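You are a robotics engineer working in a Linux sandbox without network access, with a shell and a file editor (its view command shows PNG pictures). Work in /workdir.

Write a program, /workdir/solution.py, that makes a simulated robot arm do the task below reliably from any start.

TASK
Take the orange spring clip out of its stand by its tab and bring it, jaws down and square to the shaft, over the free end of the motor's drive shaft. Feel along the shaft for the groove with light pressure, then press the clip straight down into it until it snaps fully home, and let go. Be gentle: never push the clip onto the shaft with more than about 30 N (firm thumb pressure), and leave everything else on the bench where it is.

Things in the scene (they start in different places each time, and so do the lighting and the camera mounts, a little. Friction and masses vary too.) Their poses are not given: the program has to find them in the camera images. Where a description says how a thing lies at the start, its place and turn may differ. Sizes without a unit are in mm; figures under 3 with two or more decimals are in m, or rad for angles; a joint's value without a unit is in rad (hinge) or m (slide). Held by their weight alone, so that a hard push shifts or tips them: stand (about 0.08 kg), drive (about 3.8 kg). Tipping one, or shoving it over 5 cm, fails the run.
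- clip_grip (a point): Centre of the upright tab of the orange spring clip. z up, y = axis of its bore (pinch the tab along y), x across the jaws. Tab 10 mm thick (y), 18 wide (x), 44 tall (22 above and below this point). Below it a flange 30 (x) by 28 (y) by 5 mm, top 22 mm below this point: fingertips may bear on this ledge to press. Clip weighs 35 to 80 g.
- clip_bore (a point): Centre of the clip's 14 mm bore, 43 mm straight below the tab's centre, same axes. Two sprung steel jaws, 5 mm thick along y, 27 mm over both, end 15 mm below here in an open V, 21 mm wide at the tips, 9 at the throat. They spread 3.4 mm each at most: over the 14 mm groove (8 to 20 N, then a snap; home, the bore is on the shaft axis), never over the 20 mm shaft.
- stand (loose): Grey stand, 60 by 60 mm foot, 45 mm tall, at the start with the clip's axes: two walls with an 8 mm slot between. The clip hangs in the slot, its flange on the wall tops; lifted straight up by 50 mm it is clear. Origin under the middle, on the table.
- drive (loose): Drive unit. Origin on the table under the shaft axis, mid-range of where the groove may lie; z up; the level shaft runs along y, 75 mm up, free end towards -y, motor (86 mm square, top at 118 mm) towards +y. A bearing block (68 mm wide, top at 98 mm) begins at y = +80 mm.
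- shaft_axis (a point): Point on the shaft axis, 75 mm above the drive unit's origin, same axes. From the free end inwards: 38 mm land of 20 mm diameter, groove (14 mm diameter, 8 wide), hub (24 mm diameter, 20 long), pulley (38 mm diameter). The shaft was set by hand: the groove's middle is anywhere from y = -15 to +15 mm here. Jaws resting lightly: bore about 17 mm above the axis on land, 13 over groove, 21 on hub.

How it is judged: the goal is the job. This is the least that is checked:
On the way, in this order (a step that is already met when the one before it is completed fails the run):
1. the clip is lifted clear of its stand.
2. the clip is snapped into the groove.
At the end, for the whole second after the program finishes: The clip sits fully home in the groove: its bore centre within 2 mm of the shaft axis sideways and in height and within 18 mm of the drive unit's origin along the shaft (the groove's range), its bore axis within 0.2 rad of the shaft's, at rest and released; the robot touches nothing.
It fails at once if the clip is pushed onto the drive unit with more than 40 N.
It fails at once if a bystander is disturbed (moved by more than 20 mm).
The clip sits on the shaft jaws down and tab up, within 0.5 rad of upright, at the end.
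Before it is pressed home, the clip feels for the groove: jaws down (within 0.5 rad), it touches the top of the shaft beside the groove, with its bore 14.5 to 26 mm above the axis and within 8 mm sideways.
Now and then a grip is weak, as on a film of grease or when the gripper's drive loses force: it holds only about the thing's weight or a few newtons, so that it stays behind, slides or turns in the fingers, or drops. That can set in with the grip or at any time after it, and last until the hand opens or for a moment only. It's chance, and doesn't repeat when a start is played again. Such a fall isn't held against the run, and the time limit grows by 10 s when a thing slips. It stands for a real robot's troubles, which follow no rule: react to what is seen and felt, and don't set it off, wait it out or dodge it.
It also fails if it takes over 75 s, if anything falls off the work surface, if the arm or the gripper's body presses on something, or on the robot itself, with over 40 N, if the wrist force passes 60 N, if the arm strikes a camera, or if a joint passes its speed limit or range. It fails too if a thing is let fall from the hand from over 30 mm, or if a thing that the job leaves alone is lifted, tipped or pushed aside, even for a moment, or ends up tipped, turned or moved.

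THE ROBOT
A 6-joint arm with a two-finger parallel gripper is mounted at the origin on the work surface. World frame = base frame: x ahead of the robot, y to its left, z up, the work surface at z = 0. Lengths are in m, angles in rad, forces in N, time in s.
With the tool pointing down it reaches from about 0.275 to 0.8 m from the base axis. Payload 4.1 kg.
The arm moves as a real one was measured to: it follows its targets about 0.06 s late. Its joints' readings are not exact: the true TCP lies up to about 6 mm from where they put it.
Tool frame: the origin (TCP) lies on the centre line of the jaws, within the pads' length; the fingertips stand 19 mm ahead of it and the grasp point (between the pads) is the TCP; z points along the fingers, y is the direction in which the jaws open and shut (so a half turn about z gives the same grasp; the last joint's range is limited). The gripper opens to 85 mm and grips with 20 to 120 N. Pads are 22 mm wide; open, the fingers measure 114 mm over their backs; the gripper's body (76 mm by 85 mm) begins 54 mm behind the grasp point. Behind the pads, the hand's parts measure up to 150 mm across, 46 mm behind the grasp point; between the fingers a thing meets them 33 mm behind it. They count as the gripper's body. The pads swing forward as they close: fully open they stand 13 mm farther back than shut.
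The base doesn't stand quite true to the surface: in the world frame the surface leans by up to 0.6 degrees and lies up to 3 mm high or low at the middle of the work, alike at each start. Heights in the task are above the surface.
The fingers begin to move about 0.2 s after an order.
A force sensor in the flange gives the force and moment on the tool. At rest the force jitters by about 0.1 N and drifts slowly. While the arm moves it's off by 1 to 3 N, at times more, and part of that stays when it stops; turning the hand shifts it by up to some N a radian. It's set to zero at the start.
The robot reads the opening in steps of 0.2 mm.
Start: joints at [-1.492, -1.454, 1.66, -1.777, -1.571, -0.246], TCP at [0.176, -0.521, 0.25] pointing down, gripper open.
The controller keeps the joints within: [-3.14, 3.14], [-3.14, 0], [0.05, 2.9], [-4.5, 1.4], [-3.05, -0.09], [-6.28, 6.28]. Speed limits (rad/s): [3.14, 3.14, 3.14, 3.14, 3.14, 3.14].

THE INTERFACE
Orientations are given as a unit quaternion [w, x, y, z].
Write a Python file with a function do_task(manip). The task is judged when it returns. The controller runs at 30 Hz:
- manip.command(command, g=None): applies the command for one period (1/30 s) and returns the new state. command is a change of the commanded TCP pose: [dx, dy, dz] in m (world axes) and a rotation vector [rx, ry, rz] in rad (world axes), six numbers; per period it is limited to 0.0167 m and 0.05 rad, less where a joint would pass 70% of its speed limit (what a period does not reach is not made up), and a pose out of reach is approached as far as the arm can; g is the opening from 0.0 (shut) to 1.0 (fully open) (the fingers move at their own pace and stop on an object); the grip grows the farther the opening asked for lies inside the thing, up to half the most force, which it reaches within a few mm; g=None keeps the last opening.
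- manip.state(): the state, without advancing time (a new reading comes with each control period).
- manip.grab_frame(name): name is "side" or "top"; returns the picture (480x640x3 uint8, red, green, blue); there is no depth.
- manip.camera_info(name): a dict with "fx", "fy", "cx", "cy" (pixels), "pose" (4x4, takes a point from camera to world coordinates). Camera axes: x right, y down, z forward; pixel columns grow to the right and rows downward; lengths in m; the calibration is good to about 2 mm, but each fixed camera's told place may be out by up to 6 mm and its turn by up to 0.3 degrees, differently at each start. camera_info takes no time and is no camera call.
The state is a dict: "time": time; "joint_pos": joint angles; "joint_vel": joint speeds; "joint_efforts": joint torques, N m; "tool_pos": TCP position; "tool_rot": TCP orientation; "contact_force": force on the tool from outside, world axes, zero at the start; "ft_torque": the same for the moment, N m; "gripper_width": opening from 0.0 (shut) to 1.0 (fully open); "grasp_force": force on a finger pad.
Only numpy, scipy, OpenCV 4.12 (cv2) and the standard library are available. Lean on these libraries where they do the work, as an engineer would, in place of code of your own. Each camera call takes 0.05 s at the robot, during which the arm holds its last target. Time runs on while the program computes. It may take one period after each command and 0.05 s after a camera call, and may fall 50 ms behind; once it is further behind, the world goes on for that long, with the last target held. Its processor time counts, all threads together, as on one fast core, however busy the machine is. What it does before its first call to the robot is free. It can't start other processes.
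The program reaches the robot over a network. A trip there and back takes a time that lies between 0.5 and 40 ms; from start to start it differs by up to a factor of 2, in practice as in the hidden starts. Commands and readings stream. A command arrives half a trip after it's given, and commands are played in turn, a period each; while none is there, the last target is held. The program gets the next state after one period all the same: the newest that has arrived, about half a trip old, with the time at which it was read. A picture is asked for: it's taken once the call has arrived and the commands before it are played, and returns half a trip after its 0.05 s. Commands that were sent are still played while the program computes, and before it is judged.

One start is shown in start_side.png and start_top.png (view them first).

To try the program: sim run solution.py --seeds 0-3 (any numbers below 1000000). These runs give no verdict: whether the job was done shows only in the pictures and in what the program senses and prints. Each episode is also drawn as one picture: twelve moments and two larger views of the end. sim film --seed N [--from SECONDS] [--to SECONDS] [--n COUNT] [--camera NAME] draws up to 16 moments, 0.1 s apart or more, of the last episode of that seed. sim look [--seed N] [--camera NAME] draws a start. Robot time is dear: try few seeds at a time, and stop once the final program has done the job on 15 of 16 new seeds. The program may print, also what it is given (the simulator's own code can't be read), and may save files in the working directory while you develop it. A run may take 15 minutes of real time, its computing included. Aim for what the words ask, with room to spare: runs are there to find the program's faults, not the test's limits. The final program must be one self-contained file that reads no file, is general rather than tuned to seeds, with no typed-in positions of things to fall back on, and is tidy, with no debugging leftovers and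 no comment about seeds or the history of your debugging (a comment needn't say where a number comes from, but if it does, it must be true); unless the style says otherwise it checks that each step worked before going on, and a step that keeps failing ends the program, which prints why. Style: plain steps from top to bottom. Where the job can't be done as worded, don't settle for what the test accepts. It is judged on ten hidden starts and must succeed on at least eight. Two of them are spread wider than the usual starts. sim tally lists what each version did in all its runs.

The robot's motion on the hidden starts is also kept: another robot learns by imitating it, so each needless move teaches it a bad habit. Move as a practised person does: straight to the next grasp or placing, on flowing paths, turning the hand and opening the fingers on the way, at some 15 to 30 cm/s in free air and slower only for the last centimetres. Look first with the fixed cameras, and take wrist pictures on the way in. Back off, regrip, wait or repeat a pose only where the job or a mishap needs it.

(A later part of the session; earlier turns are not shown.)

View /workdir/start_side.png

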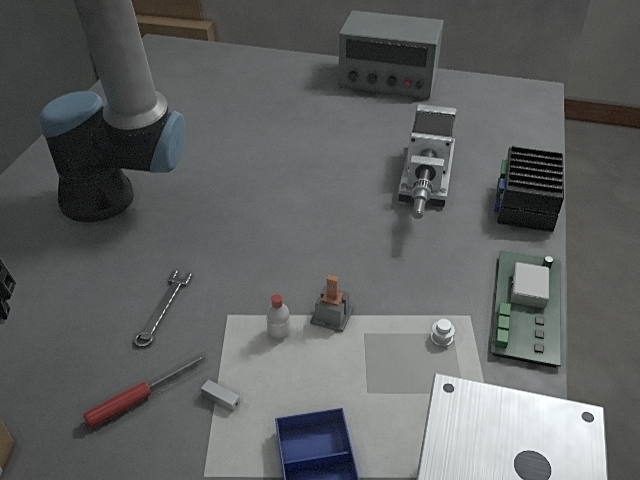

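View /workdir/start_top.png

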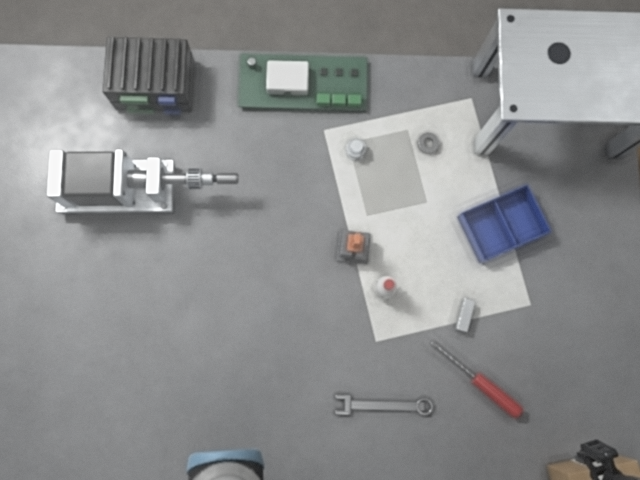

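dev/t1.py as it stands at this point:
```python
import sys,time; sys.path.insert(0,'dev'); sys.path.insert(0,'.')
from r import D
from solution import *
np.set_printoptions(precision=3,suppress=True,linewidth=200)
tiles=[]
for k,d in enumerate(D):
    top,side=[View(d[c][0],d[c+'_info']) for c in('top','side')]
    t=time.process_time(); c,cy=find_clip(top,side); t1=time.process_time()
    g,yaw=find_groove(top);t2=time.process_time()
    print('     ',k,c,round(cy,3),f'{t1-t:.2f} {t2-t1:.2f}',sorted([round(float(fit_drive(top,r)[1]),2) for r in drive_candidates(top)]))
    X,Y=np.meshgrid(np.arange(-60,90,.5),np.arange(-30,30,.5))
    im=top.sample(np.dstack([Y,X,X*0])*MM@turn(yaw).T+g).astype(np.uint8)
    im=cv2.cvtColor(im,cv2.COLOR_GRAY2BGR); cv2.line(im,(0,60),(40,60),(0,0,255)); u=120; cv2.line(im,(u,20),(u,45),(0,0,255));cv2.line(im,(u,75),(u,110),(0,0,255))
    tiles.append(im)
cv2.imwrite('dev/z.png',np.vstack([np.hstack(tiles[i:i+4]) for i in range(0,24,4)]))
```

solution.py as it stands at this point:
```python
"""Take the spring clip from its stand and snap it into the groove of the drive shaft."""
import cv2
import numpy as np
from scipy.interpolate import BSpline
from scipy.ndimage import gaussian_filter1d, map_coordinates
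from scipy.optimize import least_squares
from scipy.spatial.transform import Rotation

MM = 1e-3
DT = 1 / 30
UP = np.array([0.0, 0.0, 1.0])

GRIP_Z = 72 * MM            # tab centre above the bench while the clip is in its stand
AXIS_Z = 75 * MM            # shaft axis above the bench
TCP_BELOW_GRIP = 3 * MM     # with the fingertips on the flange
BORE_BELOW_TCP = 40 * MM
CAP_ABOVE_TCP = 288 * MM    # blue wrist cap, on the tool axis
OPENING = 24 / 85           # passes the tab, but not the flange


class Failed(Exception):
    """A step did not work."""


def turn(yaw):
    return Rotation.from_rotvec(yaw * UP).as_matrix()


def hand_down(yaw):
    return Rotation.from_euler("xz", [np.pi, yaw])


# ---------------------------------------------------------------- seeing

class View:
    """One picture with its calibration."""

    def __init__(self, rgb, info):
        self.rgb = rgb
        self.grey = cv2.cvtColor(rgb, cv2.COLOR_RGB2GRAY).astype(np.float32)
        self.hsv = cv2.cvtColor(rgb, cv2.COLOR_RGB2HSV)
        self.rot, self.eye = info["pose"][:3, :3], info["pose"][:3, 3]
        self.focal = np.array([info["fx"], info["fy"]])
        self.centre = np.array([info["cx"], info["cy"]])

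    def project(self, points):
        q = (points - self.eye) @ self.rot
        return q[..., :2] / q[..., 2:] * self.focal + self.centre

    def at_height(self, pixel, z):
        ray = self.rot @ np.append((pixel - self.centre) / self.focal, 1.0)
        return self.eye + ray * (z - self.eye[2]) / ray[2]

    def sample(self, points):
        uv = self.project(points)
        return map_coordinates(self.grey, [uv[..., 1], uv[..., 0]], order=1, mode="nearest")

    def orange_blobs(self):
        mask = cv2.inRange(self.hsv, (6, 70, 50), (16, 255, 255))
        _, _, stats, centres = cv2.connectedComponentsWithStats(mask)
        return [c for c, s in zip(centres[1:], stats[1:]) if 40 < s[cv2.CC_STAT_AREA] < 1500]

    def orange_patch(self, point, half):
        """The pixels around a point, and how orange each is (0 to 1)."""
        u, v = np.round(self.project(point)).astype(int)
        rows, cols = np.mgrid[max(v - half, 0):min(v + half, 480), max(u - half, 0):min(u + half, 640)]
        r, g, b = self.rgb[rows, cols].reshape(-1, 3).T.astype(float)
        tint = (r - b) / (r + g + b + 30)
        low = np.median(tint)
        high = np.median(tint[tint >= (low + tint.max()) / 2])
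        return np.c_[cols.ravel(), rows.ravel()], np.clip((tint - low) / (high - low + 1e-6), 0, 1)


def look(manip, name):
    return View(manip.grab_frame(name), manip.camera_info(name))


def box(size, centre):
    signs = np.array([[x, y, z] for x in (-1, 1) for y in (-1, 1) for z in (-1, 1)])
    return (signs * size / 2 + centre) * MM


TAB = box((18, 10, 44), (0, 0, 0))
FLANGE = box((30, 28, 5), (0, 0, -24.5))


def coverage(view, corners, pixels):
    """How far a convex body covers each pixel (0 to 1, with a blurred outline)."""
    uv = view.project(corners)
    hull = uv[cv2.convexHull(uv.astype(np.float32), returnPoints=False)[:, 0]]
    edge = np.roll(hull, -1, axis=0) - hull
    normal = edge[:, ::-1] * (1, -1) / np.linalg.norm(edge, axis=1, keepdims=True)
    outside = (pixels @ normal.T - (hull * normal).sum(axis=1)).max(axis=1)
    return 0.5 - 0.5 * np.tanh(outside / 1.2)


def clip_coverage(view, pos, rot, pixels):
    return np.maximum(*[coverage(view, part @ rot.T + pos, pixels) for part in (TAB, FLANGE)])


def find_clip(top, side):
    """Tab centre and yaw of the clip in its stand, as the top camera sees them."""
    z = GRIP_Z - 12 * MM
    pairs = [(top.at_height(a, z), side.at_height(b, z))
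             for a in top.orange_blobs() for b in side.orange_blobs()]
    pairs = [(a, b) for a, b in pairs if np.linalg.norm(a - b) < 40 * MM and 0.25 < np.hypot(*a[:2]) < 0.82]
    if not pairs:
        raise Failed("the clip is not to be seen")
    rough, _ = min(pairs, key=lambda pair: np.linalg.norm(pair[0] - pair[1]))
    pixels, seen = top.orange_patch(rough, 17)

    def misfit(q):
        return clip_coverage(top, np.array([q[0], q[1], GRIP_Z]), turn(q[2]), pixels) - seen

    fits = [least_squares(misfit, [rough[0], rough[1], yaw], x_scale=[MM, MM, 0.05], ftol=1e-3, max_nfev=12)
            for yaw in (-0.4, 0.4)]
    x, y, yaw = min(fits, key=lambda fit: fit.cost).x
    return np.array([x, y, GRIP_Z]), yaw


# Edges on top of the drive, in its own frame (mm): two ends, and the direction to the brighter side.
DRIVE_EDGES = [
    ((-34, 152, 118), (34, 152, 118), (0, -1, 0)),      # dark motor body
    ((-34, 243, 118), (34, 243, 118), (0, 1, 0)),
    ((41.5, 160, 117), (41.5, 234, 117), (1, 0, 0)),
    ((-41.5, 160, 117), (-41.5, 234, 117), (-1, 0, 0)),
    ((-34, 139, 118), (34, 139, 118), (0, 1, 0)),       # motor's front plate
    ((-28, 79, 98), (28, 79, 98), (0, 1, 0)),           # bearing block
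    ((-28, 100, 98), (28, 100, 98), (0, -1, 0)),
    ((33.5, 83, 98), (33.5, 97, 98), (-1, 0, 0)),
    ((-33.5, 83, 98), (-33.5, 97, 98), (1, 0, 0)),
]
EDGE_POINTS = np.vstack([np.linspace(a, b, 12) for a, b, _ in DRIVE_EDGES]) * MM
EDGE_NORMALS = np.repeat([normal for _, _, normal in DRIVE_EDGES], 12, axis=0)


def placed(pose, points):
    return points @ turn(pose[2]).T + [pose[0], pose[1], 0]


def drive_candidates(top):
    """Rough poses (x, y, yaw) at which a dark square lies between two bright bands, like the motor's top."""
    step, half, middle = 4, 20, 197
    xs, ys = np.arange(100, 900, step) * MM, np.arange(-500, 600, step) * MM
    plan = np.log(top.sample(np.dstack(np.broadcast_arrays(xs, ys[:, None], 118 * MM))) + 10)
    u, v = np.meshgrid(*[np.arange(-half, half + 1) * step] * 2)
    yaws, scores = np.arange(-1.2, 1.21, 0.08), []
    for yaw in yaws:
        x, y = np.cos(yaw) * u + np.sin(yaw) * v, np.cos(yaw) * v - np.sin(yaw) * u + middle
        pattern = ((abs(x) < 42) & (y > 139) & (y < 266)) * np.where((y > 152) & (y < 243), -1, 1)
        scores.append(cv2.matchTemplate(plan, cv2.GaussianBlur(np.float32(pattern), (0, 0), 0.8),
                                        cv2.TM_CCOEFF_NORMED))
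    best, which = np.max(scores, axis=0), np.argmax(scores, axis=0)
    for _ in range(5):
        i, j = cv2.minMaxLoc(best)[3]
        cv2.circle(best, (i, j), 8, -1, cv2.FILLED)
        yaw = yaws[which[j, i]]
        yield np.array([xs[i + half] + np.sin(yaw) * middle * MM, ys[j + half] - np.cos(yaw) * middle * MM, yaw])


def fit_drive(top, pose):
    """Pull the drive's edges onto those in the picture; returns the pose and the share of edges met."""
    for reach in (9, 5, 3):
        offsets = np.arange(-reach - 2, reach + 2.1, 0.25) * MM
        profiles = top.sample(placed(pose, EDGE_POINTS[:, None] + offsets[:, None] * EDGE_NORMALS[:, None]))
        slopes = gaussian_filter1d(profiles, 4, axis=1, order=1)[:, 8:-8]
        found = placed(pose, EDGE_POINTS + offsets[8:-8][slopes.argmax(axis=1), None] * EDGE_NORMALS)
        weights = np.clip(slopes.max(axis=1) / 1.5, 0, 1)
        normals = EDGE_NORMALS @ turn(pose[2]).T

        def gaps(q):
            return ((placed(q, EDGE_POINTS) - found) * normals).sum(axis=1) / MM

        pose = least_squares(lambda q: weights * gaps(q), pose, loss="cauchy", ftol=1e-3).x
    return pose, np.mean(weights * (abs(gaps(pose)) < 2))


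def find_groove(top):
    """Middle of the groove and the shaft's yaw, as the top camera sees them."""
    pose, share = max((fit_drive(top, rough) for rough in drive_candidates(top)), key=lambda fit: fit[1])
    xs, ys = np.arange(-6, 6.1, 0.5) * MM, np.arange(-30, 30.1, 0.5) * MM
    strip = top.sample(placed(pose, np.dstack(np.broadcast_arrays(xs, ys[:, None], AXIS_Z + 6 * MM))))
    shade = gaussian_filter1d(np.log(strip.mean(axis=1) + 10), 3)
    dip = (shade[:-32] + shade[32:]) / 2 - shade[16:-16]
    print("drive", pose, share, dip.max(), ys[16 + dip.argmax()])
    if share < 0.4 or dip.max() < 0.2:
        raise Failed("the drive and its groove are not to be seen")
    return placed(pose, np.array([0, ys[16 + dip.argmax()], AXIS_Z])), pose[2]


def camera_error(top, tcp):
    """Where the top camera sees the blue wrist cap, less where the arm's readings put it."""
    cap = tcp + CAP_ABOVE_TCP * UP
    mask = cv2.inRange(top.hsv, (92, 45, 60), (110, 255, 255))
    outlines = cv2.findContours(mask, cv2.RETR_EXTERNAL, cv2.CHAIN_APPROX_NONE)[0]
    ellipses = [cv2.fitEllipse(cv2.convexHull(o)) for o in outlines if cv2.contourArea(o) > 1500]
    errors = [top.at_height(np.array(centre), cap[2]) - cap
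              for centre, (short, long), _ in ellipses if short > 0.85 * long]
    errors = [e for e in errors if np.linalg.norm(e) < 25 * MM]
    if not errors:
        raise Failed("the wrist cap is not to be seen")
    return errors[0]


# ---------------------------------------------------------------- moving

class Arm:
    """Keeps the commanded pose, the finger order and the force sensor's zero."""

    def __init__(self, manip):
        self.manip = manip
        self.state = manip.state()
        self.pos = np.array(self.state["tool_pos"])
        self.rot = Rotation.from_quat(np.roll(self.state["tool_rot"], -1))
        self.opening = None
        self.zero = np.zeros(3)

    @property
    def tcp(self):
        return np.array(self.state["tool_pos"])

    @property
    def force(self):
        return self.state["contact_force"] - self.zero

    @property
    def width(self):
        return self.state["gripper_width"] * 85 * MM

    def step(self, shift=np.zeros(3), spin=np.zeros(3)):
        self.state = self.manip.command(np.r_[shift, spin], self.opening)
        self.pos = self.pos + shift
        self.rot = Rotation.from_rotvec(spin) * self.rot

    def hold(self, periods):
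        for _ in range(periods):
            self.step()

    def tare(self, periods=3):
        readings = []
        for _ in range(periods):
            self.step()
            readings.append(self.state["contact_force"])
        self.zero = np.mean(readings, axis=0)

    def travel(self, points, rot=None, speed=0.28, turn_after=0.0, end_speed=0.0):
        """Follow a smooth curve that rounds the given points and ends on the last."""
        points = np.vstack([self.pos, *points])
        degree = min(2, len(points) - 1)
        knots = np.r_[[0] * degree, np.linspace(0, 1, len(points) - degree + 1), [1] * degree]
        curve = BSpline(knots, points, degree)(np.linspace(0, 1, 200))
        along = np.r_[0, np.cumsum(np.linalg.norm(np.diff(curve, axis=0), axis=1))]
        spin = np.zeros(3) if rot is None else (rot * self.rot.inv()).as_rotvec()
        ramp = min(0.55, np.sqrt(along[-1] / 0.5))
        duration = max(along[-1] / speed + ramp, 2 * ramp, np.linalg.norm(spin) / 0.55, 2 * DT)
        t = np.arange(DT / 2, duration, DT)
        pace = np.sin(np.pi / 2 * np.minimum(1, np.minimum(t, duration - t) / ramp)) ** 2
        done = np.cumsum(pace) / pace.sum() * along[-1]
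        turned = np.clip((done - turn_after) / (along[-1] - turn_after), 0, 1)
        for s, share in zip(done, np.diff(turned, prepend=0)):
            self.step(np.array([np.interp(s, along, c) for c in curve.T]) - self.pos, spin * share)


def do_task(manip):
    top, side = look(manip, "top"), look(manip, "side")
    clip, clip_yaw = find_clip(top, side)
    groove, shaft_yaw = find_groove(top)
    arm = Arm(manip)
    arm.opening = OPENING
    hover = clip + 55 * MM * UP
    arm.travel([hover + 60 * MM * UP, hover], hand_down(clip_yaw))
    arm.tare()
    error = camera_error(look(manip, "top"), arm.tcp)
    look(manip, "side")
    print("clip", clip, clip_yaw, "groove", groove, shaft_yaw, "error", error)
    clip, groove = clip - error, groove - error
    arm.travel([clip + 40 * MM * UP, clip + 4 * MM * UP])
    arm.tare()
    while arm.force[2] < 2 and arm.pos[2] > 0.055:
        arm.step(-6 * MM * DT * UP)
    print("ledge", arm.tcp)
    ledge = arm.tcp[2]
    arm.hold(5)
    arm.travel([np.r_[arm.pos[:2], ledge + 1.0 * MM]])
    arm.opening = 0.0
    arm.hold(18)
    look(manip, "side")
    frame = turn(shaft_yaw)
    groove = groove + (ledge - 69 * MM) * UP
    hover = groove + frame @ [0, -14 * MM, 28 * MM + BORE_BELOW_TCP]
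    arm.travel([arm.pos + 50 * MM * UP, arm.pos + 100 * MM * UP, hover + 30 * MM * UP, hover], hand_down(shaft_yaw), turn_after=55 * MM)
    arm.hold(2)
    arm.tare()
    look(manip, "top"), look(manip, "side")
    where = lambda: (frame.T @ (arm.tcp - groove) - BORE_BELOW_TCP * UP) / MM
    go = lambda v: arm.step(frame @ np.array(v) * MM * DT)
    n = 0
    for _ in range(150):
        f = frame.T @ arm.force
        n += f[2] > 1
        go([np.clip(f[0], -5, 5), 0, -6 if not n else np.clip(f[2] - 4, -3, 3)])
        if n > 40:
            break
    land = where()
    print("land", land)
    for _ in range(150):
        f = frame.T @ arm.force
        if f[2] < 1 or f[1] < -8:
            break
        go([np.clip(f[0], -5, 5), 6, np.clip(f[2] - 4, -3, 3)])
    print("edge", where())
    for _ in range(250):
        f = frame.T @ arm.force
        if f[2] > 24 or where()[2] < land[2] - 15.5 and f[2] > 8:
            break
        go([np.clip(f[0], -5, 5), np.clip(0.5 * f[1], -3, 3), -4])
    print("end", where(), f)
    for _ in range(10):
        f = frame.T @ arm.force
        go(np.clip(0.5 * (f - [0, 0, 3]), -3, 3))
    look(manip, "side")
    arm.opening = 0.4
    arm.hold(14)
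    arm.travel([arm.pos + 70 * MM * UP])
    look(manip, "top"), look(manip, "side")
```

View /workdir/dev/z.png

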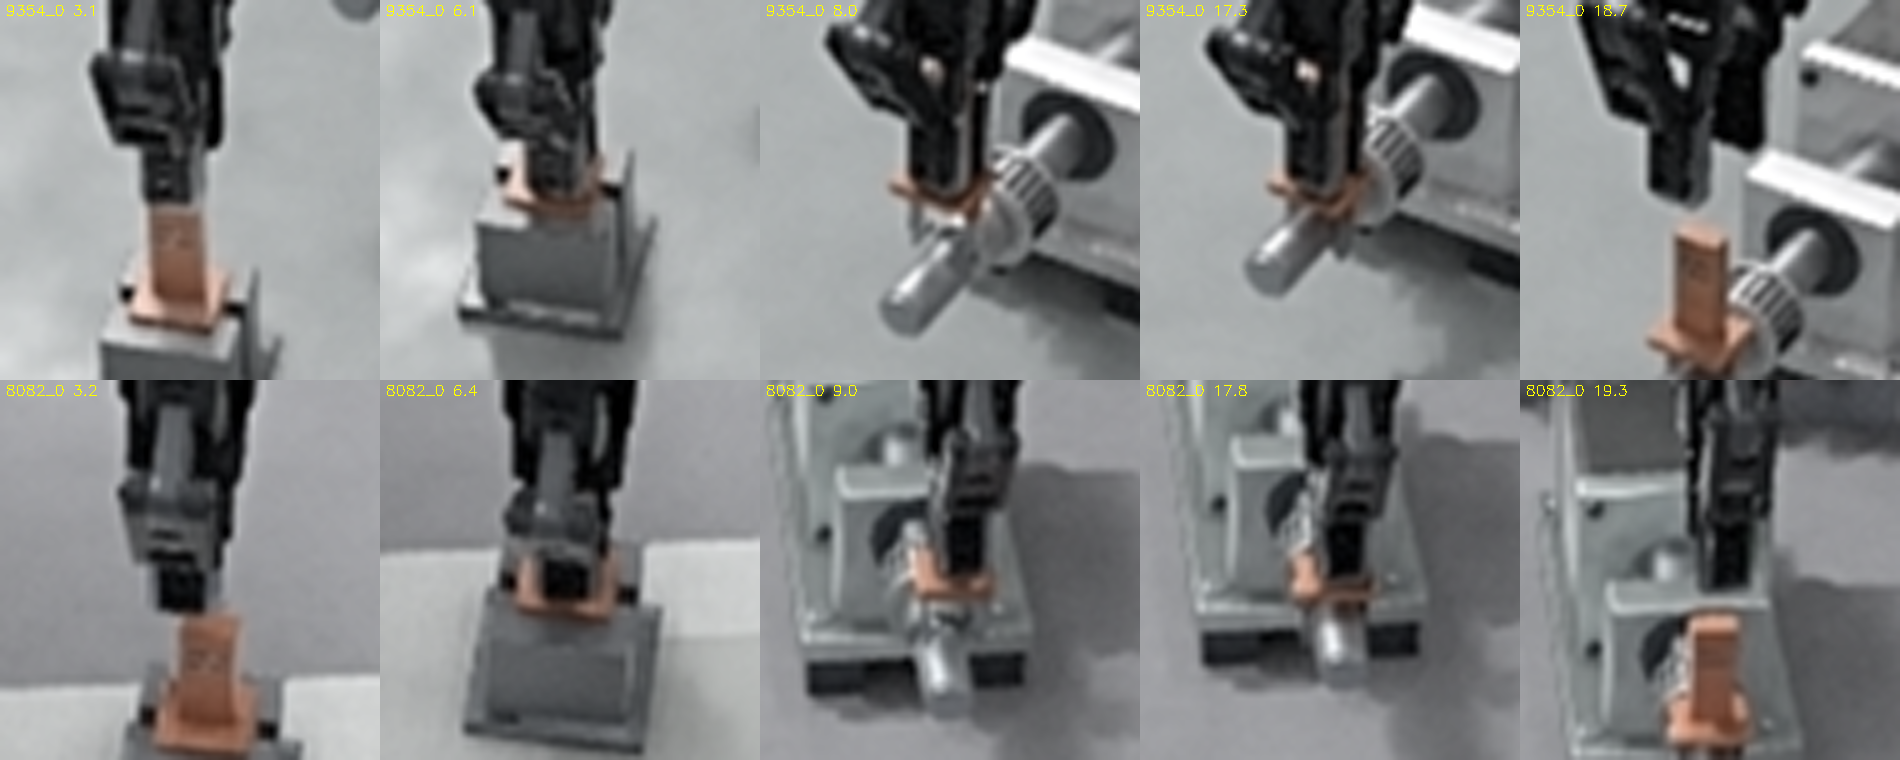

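```bash
cd /workdir; cp solution.py dev/v1.py; python3 - <<'E'
s=open('solution.py').read()
head=s[:s.index('def clip_coverage')]
head=head.replace("from scipy.ndimage import gaussian_filter1d, map_coordinates","from scipy.ndimage import gaussian_filter1d, map_coordinates")
cand=s[s.index('def drive_candidates'):s.index('def fit_drive')]
cam=s[s.index('def camera_error'):s.index('# ---------------------------------------------------------------- moving')]
head=head.replace('''def look(manip, name):
    return View(manip.grab_frame(name), manip.camera_info(name))
''','''def look(manip, name, error=0.0):
    """Take a picture; error is the known shift of what this camera sees against the arm's readings."""
    view = View(manip.grab_frame(name), manip.camera_info(name))
    view.eye = view.eye - error
    return view
''').replace('''FLANGE = box((30, 28, 5), (0, 0, -24.5))
''','''FLANGE = box((30, 28, 5), (0, 0, -24.5))
FINGERS = box((24, 26, 70), (0, 0, -16))    # shut on the tab, in the tool frame
''').replace('''class Failed(Exception):
    """A step did not work."""
''','''class Failed(Exception):
    """A step did not work."""


class Lost(Exception):
    """The clip has left the fingers."""
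''')
mid='''def fit_clip(view, pose_at, guesses, scale, hidden=None):
    """Fit the clip's orange outline; pose_at turns parameters into (tab centre, rotation).

    Returns the parameters and the overlap (0 to 1) of outline and picture.
    """
    pos, rot = pose_at(np.mean(guesses, axis=0))
    pixels, seen = view.orange_patch(pos - 12 * MM * rot[:, 2], 26)
    visible = 1.0 if hidden is None else 1 - coverage(view, hidden, pixels)

    def outline(q):
        pos, rot = pose_at(q)
        return np.maximum(*[coverage(view, part @ rot.T + pos, pixels) for part in (TAB, FLANGE)])

    def misfit(q):
        return visible * (outline(q) - seen)

    guess = min(guesses, key=lambda q: np.sum(misfit(q) ** 2))
    q = least_squares(misfit, guess, x_scale=scale, ftol=1e-3, max_nfev=12).x
    drawn, seen = visible * outline(q), visible * seen
    return q, 2 * (drawn @ seen) / (drawn @ drawn + seen @ seen + 1e-6)


def find_clip(top, side):
    """Tab centre and yaw of the clip in its stand, as the top camera sees them."""
    z = GRIP_Z - 12 * MM
    pairs = [(top.at_height(a, z), side.at_height(b, z))
             for a in top.orange_blobs() for b in side.orange_blobs()]
    pairs = [(a, b) for a, b in pairs if np.linalg.norm(a - b) < 40 * MM and 0.25 < np.hypot(*a[:2]) < 0.82]
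    if not pairs:
        raise Failed("the clip is not to be seen")
    rough, _ = min(pairs, key=lambda pair: np.linalg.norm(pair[0] - pair[1]))
    (x, y, yaw), _ = fit_clip(top, lambda q: (np.array([q[0], q[1], GRIP_Z]), turn(q[2])),
                              [(*rough[:2], yaw) for yaw in np.arange(-0.7, 0.71, 0.2)], (MM, MM, 0.05))
    return np.array([x, y, GRIP_Z]), yaw


def clip_offset(view, pos, rot):
    """How far, across the line of sight, the clip is seen from where it should be, and how well it matches."""
    across = view.rot[:, :2]
    grid = np.arange(-12, 13, 8) * MM
    q, overlap = fit_clip(view, lambda q: (pos + across @ q, rot), [(u, v) for u in grid for v in grid], MM)
    return across @ q, overlap


def clip_in_hand(side, arm, pos, rot):
    """Pose of the held clip, which may have slid or turned between the pads from where it should be."""
    def pose_at(q):
        return pos + rot @ [q[0], 0, -q[1]], rot @ Rotation.from_euler("y", q[2]).as_matrix()

    guesses = [(0, slide * MM, tilt) for slide in (0, 6, 12, 18, 24, 30) for tilt in (-0.3, 0, 0.3)]
    q, overlap = fit_clip(side, pose_at, guesses, (MM, MM, 0.05), arm.rot.apply(FINGERS) + arm.tcp)
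    print("in hand", q, overlap)
    return pose_at(q), q[1]


# Edges on top of the drive, in its own frame (mm): two ends, and the direction to the brighter side.
DRIVE_EDGES = [
    ((-34, 152, 118), (34, 152, 118), (0, -1, 0)),      # dark motor body
    ((-34, 243, 118), (34, 243, 118), (0, 1, 0)),
    ((41.5, 160, 117), (41.5, 234, 117), (1, 0, 0)),
    ((-41.5, 160, 117), (-41.5, 234, 117), (-1, 0, 0)),
    ((-34, 139, 118), (34, 139, 118), (0, 1, 0)),       # motor's front plate
    ((42.5, 143, 118), (42.5, 149, 118), (-1, 0, 0)),
    ((-42.5, 143, 118), (-42.5, 149, 118), (1, 0, 0)),
    ((-28, 79, 98), (28, 79, 98), (0, 1, 0)),           # bearing block
    ((-28, 100, 98), (28, 100, 98), (0, -1, 0)),
    ((33.5, 83, 98), (33.5, 97, 98), (-1, 0, 0)),
    ((-33.5, 83, 98), (-33.5, 97, 98), (1, 0, 0)),
]


def placed(pose, points):
    return points @ turn(pose[2]).T + [pose[0], pose[1], 0]


'''+cand+'''def fit_drive(top, pose, edges):
    """Pull the drive's edges onto those in the picture; returns the pose and the share of edges met."""
    points = np.vstack([np.linspace(a, b, 12) for a, b, _ in edges]) * MM
    normals = np.repeat([normal for _, _, normal in edges], 12, axis=0)
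    for reach in (9, 5, 3):
        offsets = np.arange(-reach - 2, reach + 2.1, 0.25) * MM
        profiles = top.sample(placed(pose, points[:, None] + offsets[:, None] * normals[:, None]))
        slopes = gaussian_filter1d(profiles, 4, axis=1, order=1)[:, 8:-8]
        found = placed(pose, points + offsets[8:-8][slopes.argmax(axis=1), None] * normals)
        weights = np.clip(slopes.max(axis=1) / 1.5, 0, 1)
        across = normals @ turn(pose[2]).T

        def gaps(q):
            return ((placed(q, points) - found) * across).sum(axis=1) / MM

        pose = least_squares(lambda q: weights * gaps(q), pose, loss="soft_l1", ftol=1e-3).x
    return pose, np.mean(weights * (abs(gaps(pose)) < 2))


def find_groove(top):
    """Middle of the groove and the shaft's yaw, as the top camera sees them."""
    pose, share = max((fit_drive(top, rough, DRIVE_EDGES) for rough in drive_candidates(top)), key=lambda f: f[1])
    xs, ys = np.arange(-6, 6.1, 0.5) * MM, np.arange(-30, 30.1, 0.5) * MM
    strip = top.sample(placed(pose, np.dstack(np.broadcast_arrays(xs, ys[:, None], AXIS_Z + 4 * MM))))
    shade = gaussian_filter1d(np.log(strip.mean(axis=1) + 10), 3)
    dip = (shade[:-32] + shade[32:]) / 2 - shade[16:-16]
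    if share < 0.45 or dip.max() < 0.15:
        raise Failed("the drive and its groove are not to be seen")
    y = ys[16 + dip.argmax()] / MM
    flanks = [((7 * sign, y - 1, 75), (7 * sign, y + 1, 75), (sign, 0, 0)) for sign in (-1, 1)]
    pose, _ = fit_drive(top, pose, DRIVE_EDGES + flanks)
    return placed(pose, np.array([0, y * MM, AXIS_Z])), pose[2]


'''+cam
open('dev/head.py','w').write(head+mid)
E
cat > dev/tail.py <<'E'
# ---------------------------------------------------------------- moving

class Arm:
    """Keeps the commanded pose, the finger order and the force sensor's zero."""

    def __init__(self, manip):
        self.manip = manip
        self.state = manip.state()
        self.pos = self.tcp
        self.rot = Rotation.from_quat(np.roll(self.state["tool_rot"], -1))
        self.opening = None
        self.zero = np.zeros(3)

    @property
    def tcp(self):
        return np.array(self.state["tool_pos"])

    @property
    def force(self):
        return self.state["contact_force"] - self.zero

    @property
    def width(self):
        return self.state["gripper_width"] * 85 * MM

    def empty(self):
        return self.width < 6 * MM

    def step(self, shift=np.zeros(3), spin=np.zeros(3)):
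        self.state = self.manip.command(np.r_[shift, spin], self.opening)
        self.pos = self.pos + shift
        self.rot = Rotation.from_rotvec(spin) * self.rot

    def creep(self, velocity):
        """One period at a velocity given in mm/s."""
        self.step(np.asarray(velocity) * MM * DT)

    def tare(self, velocity=(0, 0, 0)):
        """Zero the force, at rest or creeping, once the last move has died down."""
        readings = []
        for _ in range(5):
            self.creep(velocity)
            readings.append(self.state["contact_force"])
        self.zero = np.mean(readings[2:], axis=0)

    def travel(self, points, rot=None, turn_after=0.0, speed=0.28, stop=lambda: False):
        """Follow a smooth curve that rounds the given points and ends on the last.

        The hand turns to rot on the way, starting turn_after metres in. Brakes and returns False if stop() comes true.
        """
        points = np.vstack([self.pos, *points])
        degree = min(2, len(points) - 1)
        knots = np.r_[[0] * degree, np.linspace(0, 1, len(points) - degree + 1), [1] * degree]
        curve = BSpline(knots, points, degree)(np.linspace(0, 1, 120))
        chords = np.diff(curve, axis=0)
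        lengths = np.linalg.norm(chords, axis=1) + 1e-9
        along = np.r_[0, np.cumsum(lengths)]
        spin = np.zeros(3) if rot is None else (rot * self.rot.inv()).as_rotvec()

        # The fastest pace that the bends, the turning and the acceleration allow, then smoothed in time.
        bend = np.linalg.norm(np.diff(chords / lengths[:, None], axis=0), axis=1) / lengths[1:]
        speed = min(speed, TURN_RATE * (along[-1] - turn_after) / (np.linalg.norm(spin) + 1e-9))
        limit = np.r_[0, np.minimum(speed ** 2, ACCELERATION / (bend + 1e-9)), 0]
        pace = np.sqrt((limit + 2 * ACCELERATION * abs(along - along[:, None])).min(axis=1))
        times = np.r_[0, np.cumsum(2 * lengths / (pace[1:] + pace[:-1]))]
        advance = np.diff(np.interp(np.arange(0, times[-1] + DT, DT), times, along))
        done = np.cumsum(np.convolve(advance, np.ones(5) / 5))
        turned = np.clip((done - turn_after) / (along[-1] - turn_after), 0, 1)
        turned = (turned + turned ** 2 * (3 - 2 * turned)) / 2

        for s, share in zip(done, np.diff(turned, prepend=0)):
            shift = np.array([np.interp(s, along, c) for c in curve.T]) - self.pos
            self.step(shift, spin * share)
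            if stop():
                for fade in (0.8, 0.6, 0.4, 0.2):
                    self.step(shift * fade, spin * share * fade)
                return False
        return True


# ---------------------------------------------------------------- the steps

def close_on_tab(arm, thickness, shift=np.zeros(3)):
    """Shut the fingers, making a small shift before they start to move. True if they grip the tab firmly."""
    arm.opening = 0.0
    for period in range(24):
        arm.step(shift / 3 * (period < 3))
        if period > 5 and arm.state["grasp_force"] > 40:
            arm.step()
            break
    return arm.state["grasp_force"] > 30 and abs(arm.width - thickness) < 2.5 * MM


def open_fingers(arm, opening, velocity=lambda: np.zeros(3)):
    arm.opening = opening / (85 * MM)
    for _ in range(30):
        arm.creep(velocity())
        if arm.width > opening - 3 * MM:
            return
    raise Failed("the fingers do not open")


def grasp_in_stand(arm, clip):
    """From above the tab: down until the fingertips meet the flange, and pinch. Returns the tab's centre."""
    expected = clip - TCP_BELOW_GRIP * UP
    arm.zero = arm.state["contact_force"]
    if not arm.travel([expected + 40 * MM * UP, expected + 8 * MM * UP], speed=0.12, stop=lambda: arm.force[2] > 8):
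        arm.travel([arm.pos + 20 * MM * UP])
        raise Failed("the fingers met something on the way down to the clip's flange")
    arm.tare(-10 * UP)
    while arm.force[2] < 2:
        if arm.pos[2] < expected[2] - 12 * MM:
            raise Failed("the fingertips did not find the clip's flange")
        arm.creep(-10 * UP)
    seat = arm.tcp[2] + 1 * MM
    for _ in range(3):
        if close_on_tab(arm, 10 * MM, (seat - arm.pos[2]) * UP):
            return arm.pos + TCP_BELOW_GRIP * UP
        print("The grip is poor: taking it again.")
        open_fingers(arm, OPENING)
    raise Failed("the fingers get no firm grip on the tab")


def centring(force):
    """Velocity (mm/s) that gives way to a sideways force, ignoring the sensor's noise."""
    return np.clip(2.5 * (force - np.clip(force, -0.3, 0.3)), -6, 6)


def feel_for_groove(arm, shaft):
    """Set the jaws on the land and slide inwards until they fall into the groove.

    Returns the TCP's height on the land, or None if no groove was felt.
    """
    arm.tare(-12 * UP)
    start = arm.pos
    while (shaft.T @ arm.force)[2] < 1:
        if arm.empty():
            raise Lost
        if start[2] - arm.pos[2] > 50 * MM:
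            return None
        arm.creep(-12 * UP)
    land = arm.tcp[2]
    for _ in range(round(8 / DT)):
        if arm.empty():
            raise Lost
        fx, fy, fz = shaft.T @ arm.force
        if fz > 1.2:
            land = arm.tcp[2]
        elif land - arm.tcp[2] > 2 * MM:
            return land
        if (shaft.T @ (arm.pos - start))[1] > 28 * MM or np.linalg.norm(arm.force) > 20:
            break
        vx = centring(fx)
        vy = np.clip(12 + 2 * fy, -3, 8) * (fz > 1.2 or fy < -6)
        vz = min(fz - FEEL_FORCE, 6) - 0.8 * abs(vx) if fz > 1.2 else -6
        arm.creep(shaft @ [vx, vy, vz])
    return None


def press_home(arm, shaft, land, slack):
    """Press straight down, giving way sideways, to the hard stop after the snap. True if the clip is home.

    slack is how far the clip could still slide up between the pads.
    """
    for _ in range(round(10 / DT)):
        if arm.empty():
            raise Lost
        fx, fy, fz = shaft.T @ arm.force
        depth = land - arm.tcp[2]
        if fz > SEAT_FORCE and depth > HOME_DEPTH + slack:
            return True
        if fz > MOST_FORCE:
            return depth > HOME_DEPTH
        if depth > HOME_DEPTH + slack + 8 * MM:
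            break
        vz = np.interp(fz, (5, 12), (10, 3)) if depth < HOME_DEPTH else np.interp(fz, (5, 12), (6, 3))
        arm.creep(shaft @ [0.4 * centring(fx), 0.3 * centring(fy), -vz])
    return False


def fit_the_clip(manip):
    # 1. Find the clip and the groove.
    top, side = look(manip, "top"), look(manip, "side")
    clip, clip_yaw = find_clip(top, side)
    groove, shaft_yaw = find_groove(top)
    stand, shaft = turn(clip_yaw), turn(shaft_yaw)
    clip_beside, _ = clip_offset(side, clip, stand)
    clip_beside = clip_beside + clip

    # 2. Go above the clip; there the wrist cap shows how the top camera and the arm disagree.
    arm = Arm(manip)
    arm.opening = OPENING / (85 * MM)
    arm.travel([clip + 120 * MM * UP, clip + 55 * MM * UP], hand_down(clip_yaw))
    arm.step()
    arm.step()
    top = look(manip, "top")
    arm.step()
    top_error = camera_error(top, arm.tcp)

    # 3. Take it. The flange's height, felt here, corrects the heights that follow.
    clip = grasp_in_stand(arm, clip - top_error)
    groove = groove - top_error + (clip[2] - GRIP_Z) * UP
    side_error = clip_beside - clip
    print("clip", clip, clip_yaw, "groove", groove, shaft_yaw, top_error, side_error, arm.state["time"])

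    def above_land(height, back=12 * MM):
        return groove + shaft @ [0, -back, height + BORE_BELOW_TCP]

    hover = above_land(62 * MM)
    if not arm.travel([arm.pos + 45 * MM * UP, arm.pos + 115 * MM * UP, hover + 20 * MM * UP, hover], hand_down(shaft_yaw),
                      turn_after=70 * MM, stop=arm.empty):
        look(manip, "top"), look(manip, "side")
        raise Lost
    arm.step()
    arm.step()
    side = look(manip, "side", side_error)
    arm.step()
    (pos, rot), slide = clip_in_hand(side, arm, arm.tcp + TCP_BELOW_GRIP * UP, shaft)
    slide = slide if slide > 3 * MM else 0.0
    arm.travel([above_land(30 * MM + slide)], speed=0.12)
    land = feel_for_groove(arm, shaft)
    where = lambda: (shaft.T @ (arm.tcp - groove) - BORE_BELOW_TCP * UP) / MM
    print("land", land and (land - groove[2] - BORE_BELOW_TCP) / MM, where(), arm.state["time"])
    ok = press_home(arm, shaft, land, slide)
    print("home", ok, where(), (land - arm.tcp[2]) / MM, arm.state["time"])
    home = arm.tcp + (TCP_BELOW_GRIP - slide) * UP
    open_fingers(arm, OPENING, lambda: np.clip(0.5 * (arm.force[2] - 3), 0, 6) * UP)
    arm.travel([arm.pos + 70 * MM * UP])
    print("final", clip_offset(look(manip, "side", side_error), home, shaft))


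def do_task(manip):
    try:
        fit_the_clip(manip)
    except (Failed, Lost) as why:
        print("Stopped:", repr(why))
E
python3 - <<'E'
h=open('/workdir/dev/head.py').read()
h=h.replace('''OPENING = 24 / 85           # passes the tab, but not the flange
''','''OPENING = 24 * MM           # passes the tab, but not the flange
HOME_DEPTH = 14 * MM        # the clip goes 17 mm down from the land; beyond this it is past the snap

FEEL_FORCE = 3.0
SEAT_FORCE = 8.0
MOST_FORCE = 22.0
ACCELERATION = 0.7
TURN_RATE = 0.8
''')
open('/workdir/dev/head.py','w').write(h)
E
cat dev/head.py dev/tail.py > solution.py; sed -i 's/,sorted(\[round(float(fit_drive.*$/,g,yaw,clip_offset(side,c,turn(cy)))/' dev/t1.py; python3 dev/t1.py
```

View /workdir/dev/z.png

```text
      0 [ 0.493 -0.141  0.072] 0.051 0.51 2.09 [0.533 0.037 0.075] -0.29134627242029004 (array([-0.005, -0.002, -0.001]), np.float64(0.940408248890982))
      1 [ 0.623 -0.22   0.072] 0.039 0.24 0.15 [0.579 0.195 0.075] 0.2768489744067754 (array([ 0.006, -0.008, -0.01 ]), np.float64(0.9517315717253786))
      2 [ 0.657 -0.212  0.072] -0.134 0.04 0.60 [0.519 0.124 0.075] -0.23638538123370076 (array([-0.001, -0.001, -0.001]), np.float64(0.9208648774955992))
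      3 [ 0.425 -0.193  0.072] 0.255 0.05 0.14 [0.443 0.113 0.075] 0.0506346056966746 (array([ 0.004,  0.   , -0.001]), np.float64(0.8970956501551782))
      4 [ 0.507 -0.224  0.072] 0.341 0.04 0.72 [0.637 0.111 0.075] -0.252882504793221 (array([ 0.002, -0.001, -0.002]), np.float64(0.9776601983723358))
      5 [ 0.542 -0.296  0.072] -0.449 0.05 0.30 [0.63  0.082 0.075] -0.12616674514178955 (array([ 0.002, -0.002, -0.003]), np.float64(0.8148717480900753))
      6 [ 0.561 -0.212  0.072] 0.191 0.05 0.12 [0.432 0.064 0.075] -0.07337707311135158 (array([0.005, 0.003, 0.001]), np.float64(0.9523777966214327))
      7 [ 0.518 -0.178  0.072] 0.277 0.04 0.12 [0.507 0.186 0.075] -0.1580909612727497 (array([-0.001,  0.001,  0.001]), np.float64(0.9442066284904191))
      8 [ 0.524 -0.166  0.072] -0.352 0.04 0.13 [0.647 0.138 0.075] 0.17535860761888614 (array([-0.001, -0.003, -0.003]), np.float64(0.9863274227389474))
      9 [ 0.555 -0.128  0.072] -0.467 0.04 0.11 [ 0.53  -0.005  0.075] 0.16677034465615898 (array([-0.009, -0.003, -0.   ]), np.float64(0.9651898234259356))
      10 [ 0.373 -0.288  0.072] -0.098 0.03 0.11 [0.632 0.101 0.075] -0.21559320751942926 (array([-0.   ,  0.004,  0.004]), np.float64(0.98128063416161))
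      11 [ 0.415 -0.188  0.072] 0.484 0.04 0.11 [0.502 0.158 0.075] -0.2815202345714407 (array([0.006, 0.002, 0.   ]), np.float64(0.9797934013324548))
      12 [ 0.566 -0.253  0.072] 0.438 0.04 0.13 [0.485 0.022 0.075] -0.1956635795446722 (array([-0.004, -0.002, -0.001]), np.float64(0.9831462791105333))
      13 [ 0.555 -0.276  0.072] 0.476 0.04 0.10 [0.704 0.141 0.075] -0.13369482752290085 (array([-0.009, -0.002, -0.   ]), np.float64(0.912788769648959))
      14 [ 0.56  -0.138  0.072] 0.037 0.03 0.11 [ 0.509 -0.039  0.075] 0.21963972150007618 (array([ 0.   , -0.006, -0.006]), np.float64(0.9298072945427797))
      15 [ 0.39  -0.334  0.072] 0.018 0.04 0.14 [0.562 0.063 0.075] -0.2677711867030422 (array([-0.001, -0.001, -0.001]), np.float64(0.9820945481613806))
      16 [ 0.612 -0.314  0.072] -0.475 0.04 0.13 [ 0.469 -0.038  0.075] -0.09169155159808538 (array([ 0.006, -0.001, -0.003]), np.float64(0.9764950842514178))
      17 [ 0.561 -0.222  0.072] 0.173 0.04 0.13 [0.616 0.041 0.075] -0.07467515449172589 (array([ 0.004, -0.005, -0.006]), np.float64(0.9024715229389768))
      18 [ 0.551 -0.277  0.072] -0.019 0.05 0.11 [ 0.586 -0.008  0.075] -0.2483452588458823 (array([-0.001,  0.001,  0.001]), np.float64(0.9025073384600588))
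      19 [ 0.564 -0.303  0.072] -0.242 0.04 0.13 [0.461 0.157 0.075] -0.2611982613719783 (array([-0.002, -0.006, -0.006]), np.float64(0.9802980615983626))
      20 [ 0.577 -0.225  0.072] 0.106 0.05 0.15 [ 0.603 -0.05   0.075] 0.01832071974136077 (array([ 0.002, -0.002, -0.002]), np.float64(0.9387116268294449))
      21 [ 0.533 -0.301  0.072] 0.482 0.05 0.16 [0.511 0.166 0.075] -0.24666037248037612 (array([-0.007, -0.007, -0.005]), np.float64(0.932095477549392))
Traceback (most recent call last):
  File "/workdir/dev/t1.py", line 9, in <module>
    g,yaw=find_groove(top);t2=time.process_time()
          ~~~~~~~~~~~^^^^^
  File "/workdir/solution.py", line 234, in find_groove
    raise Failed("the drive and its groove are not to be seen")
solution.Failed: the drive and its groove are not to be seen
```

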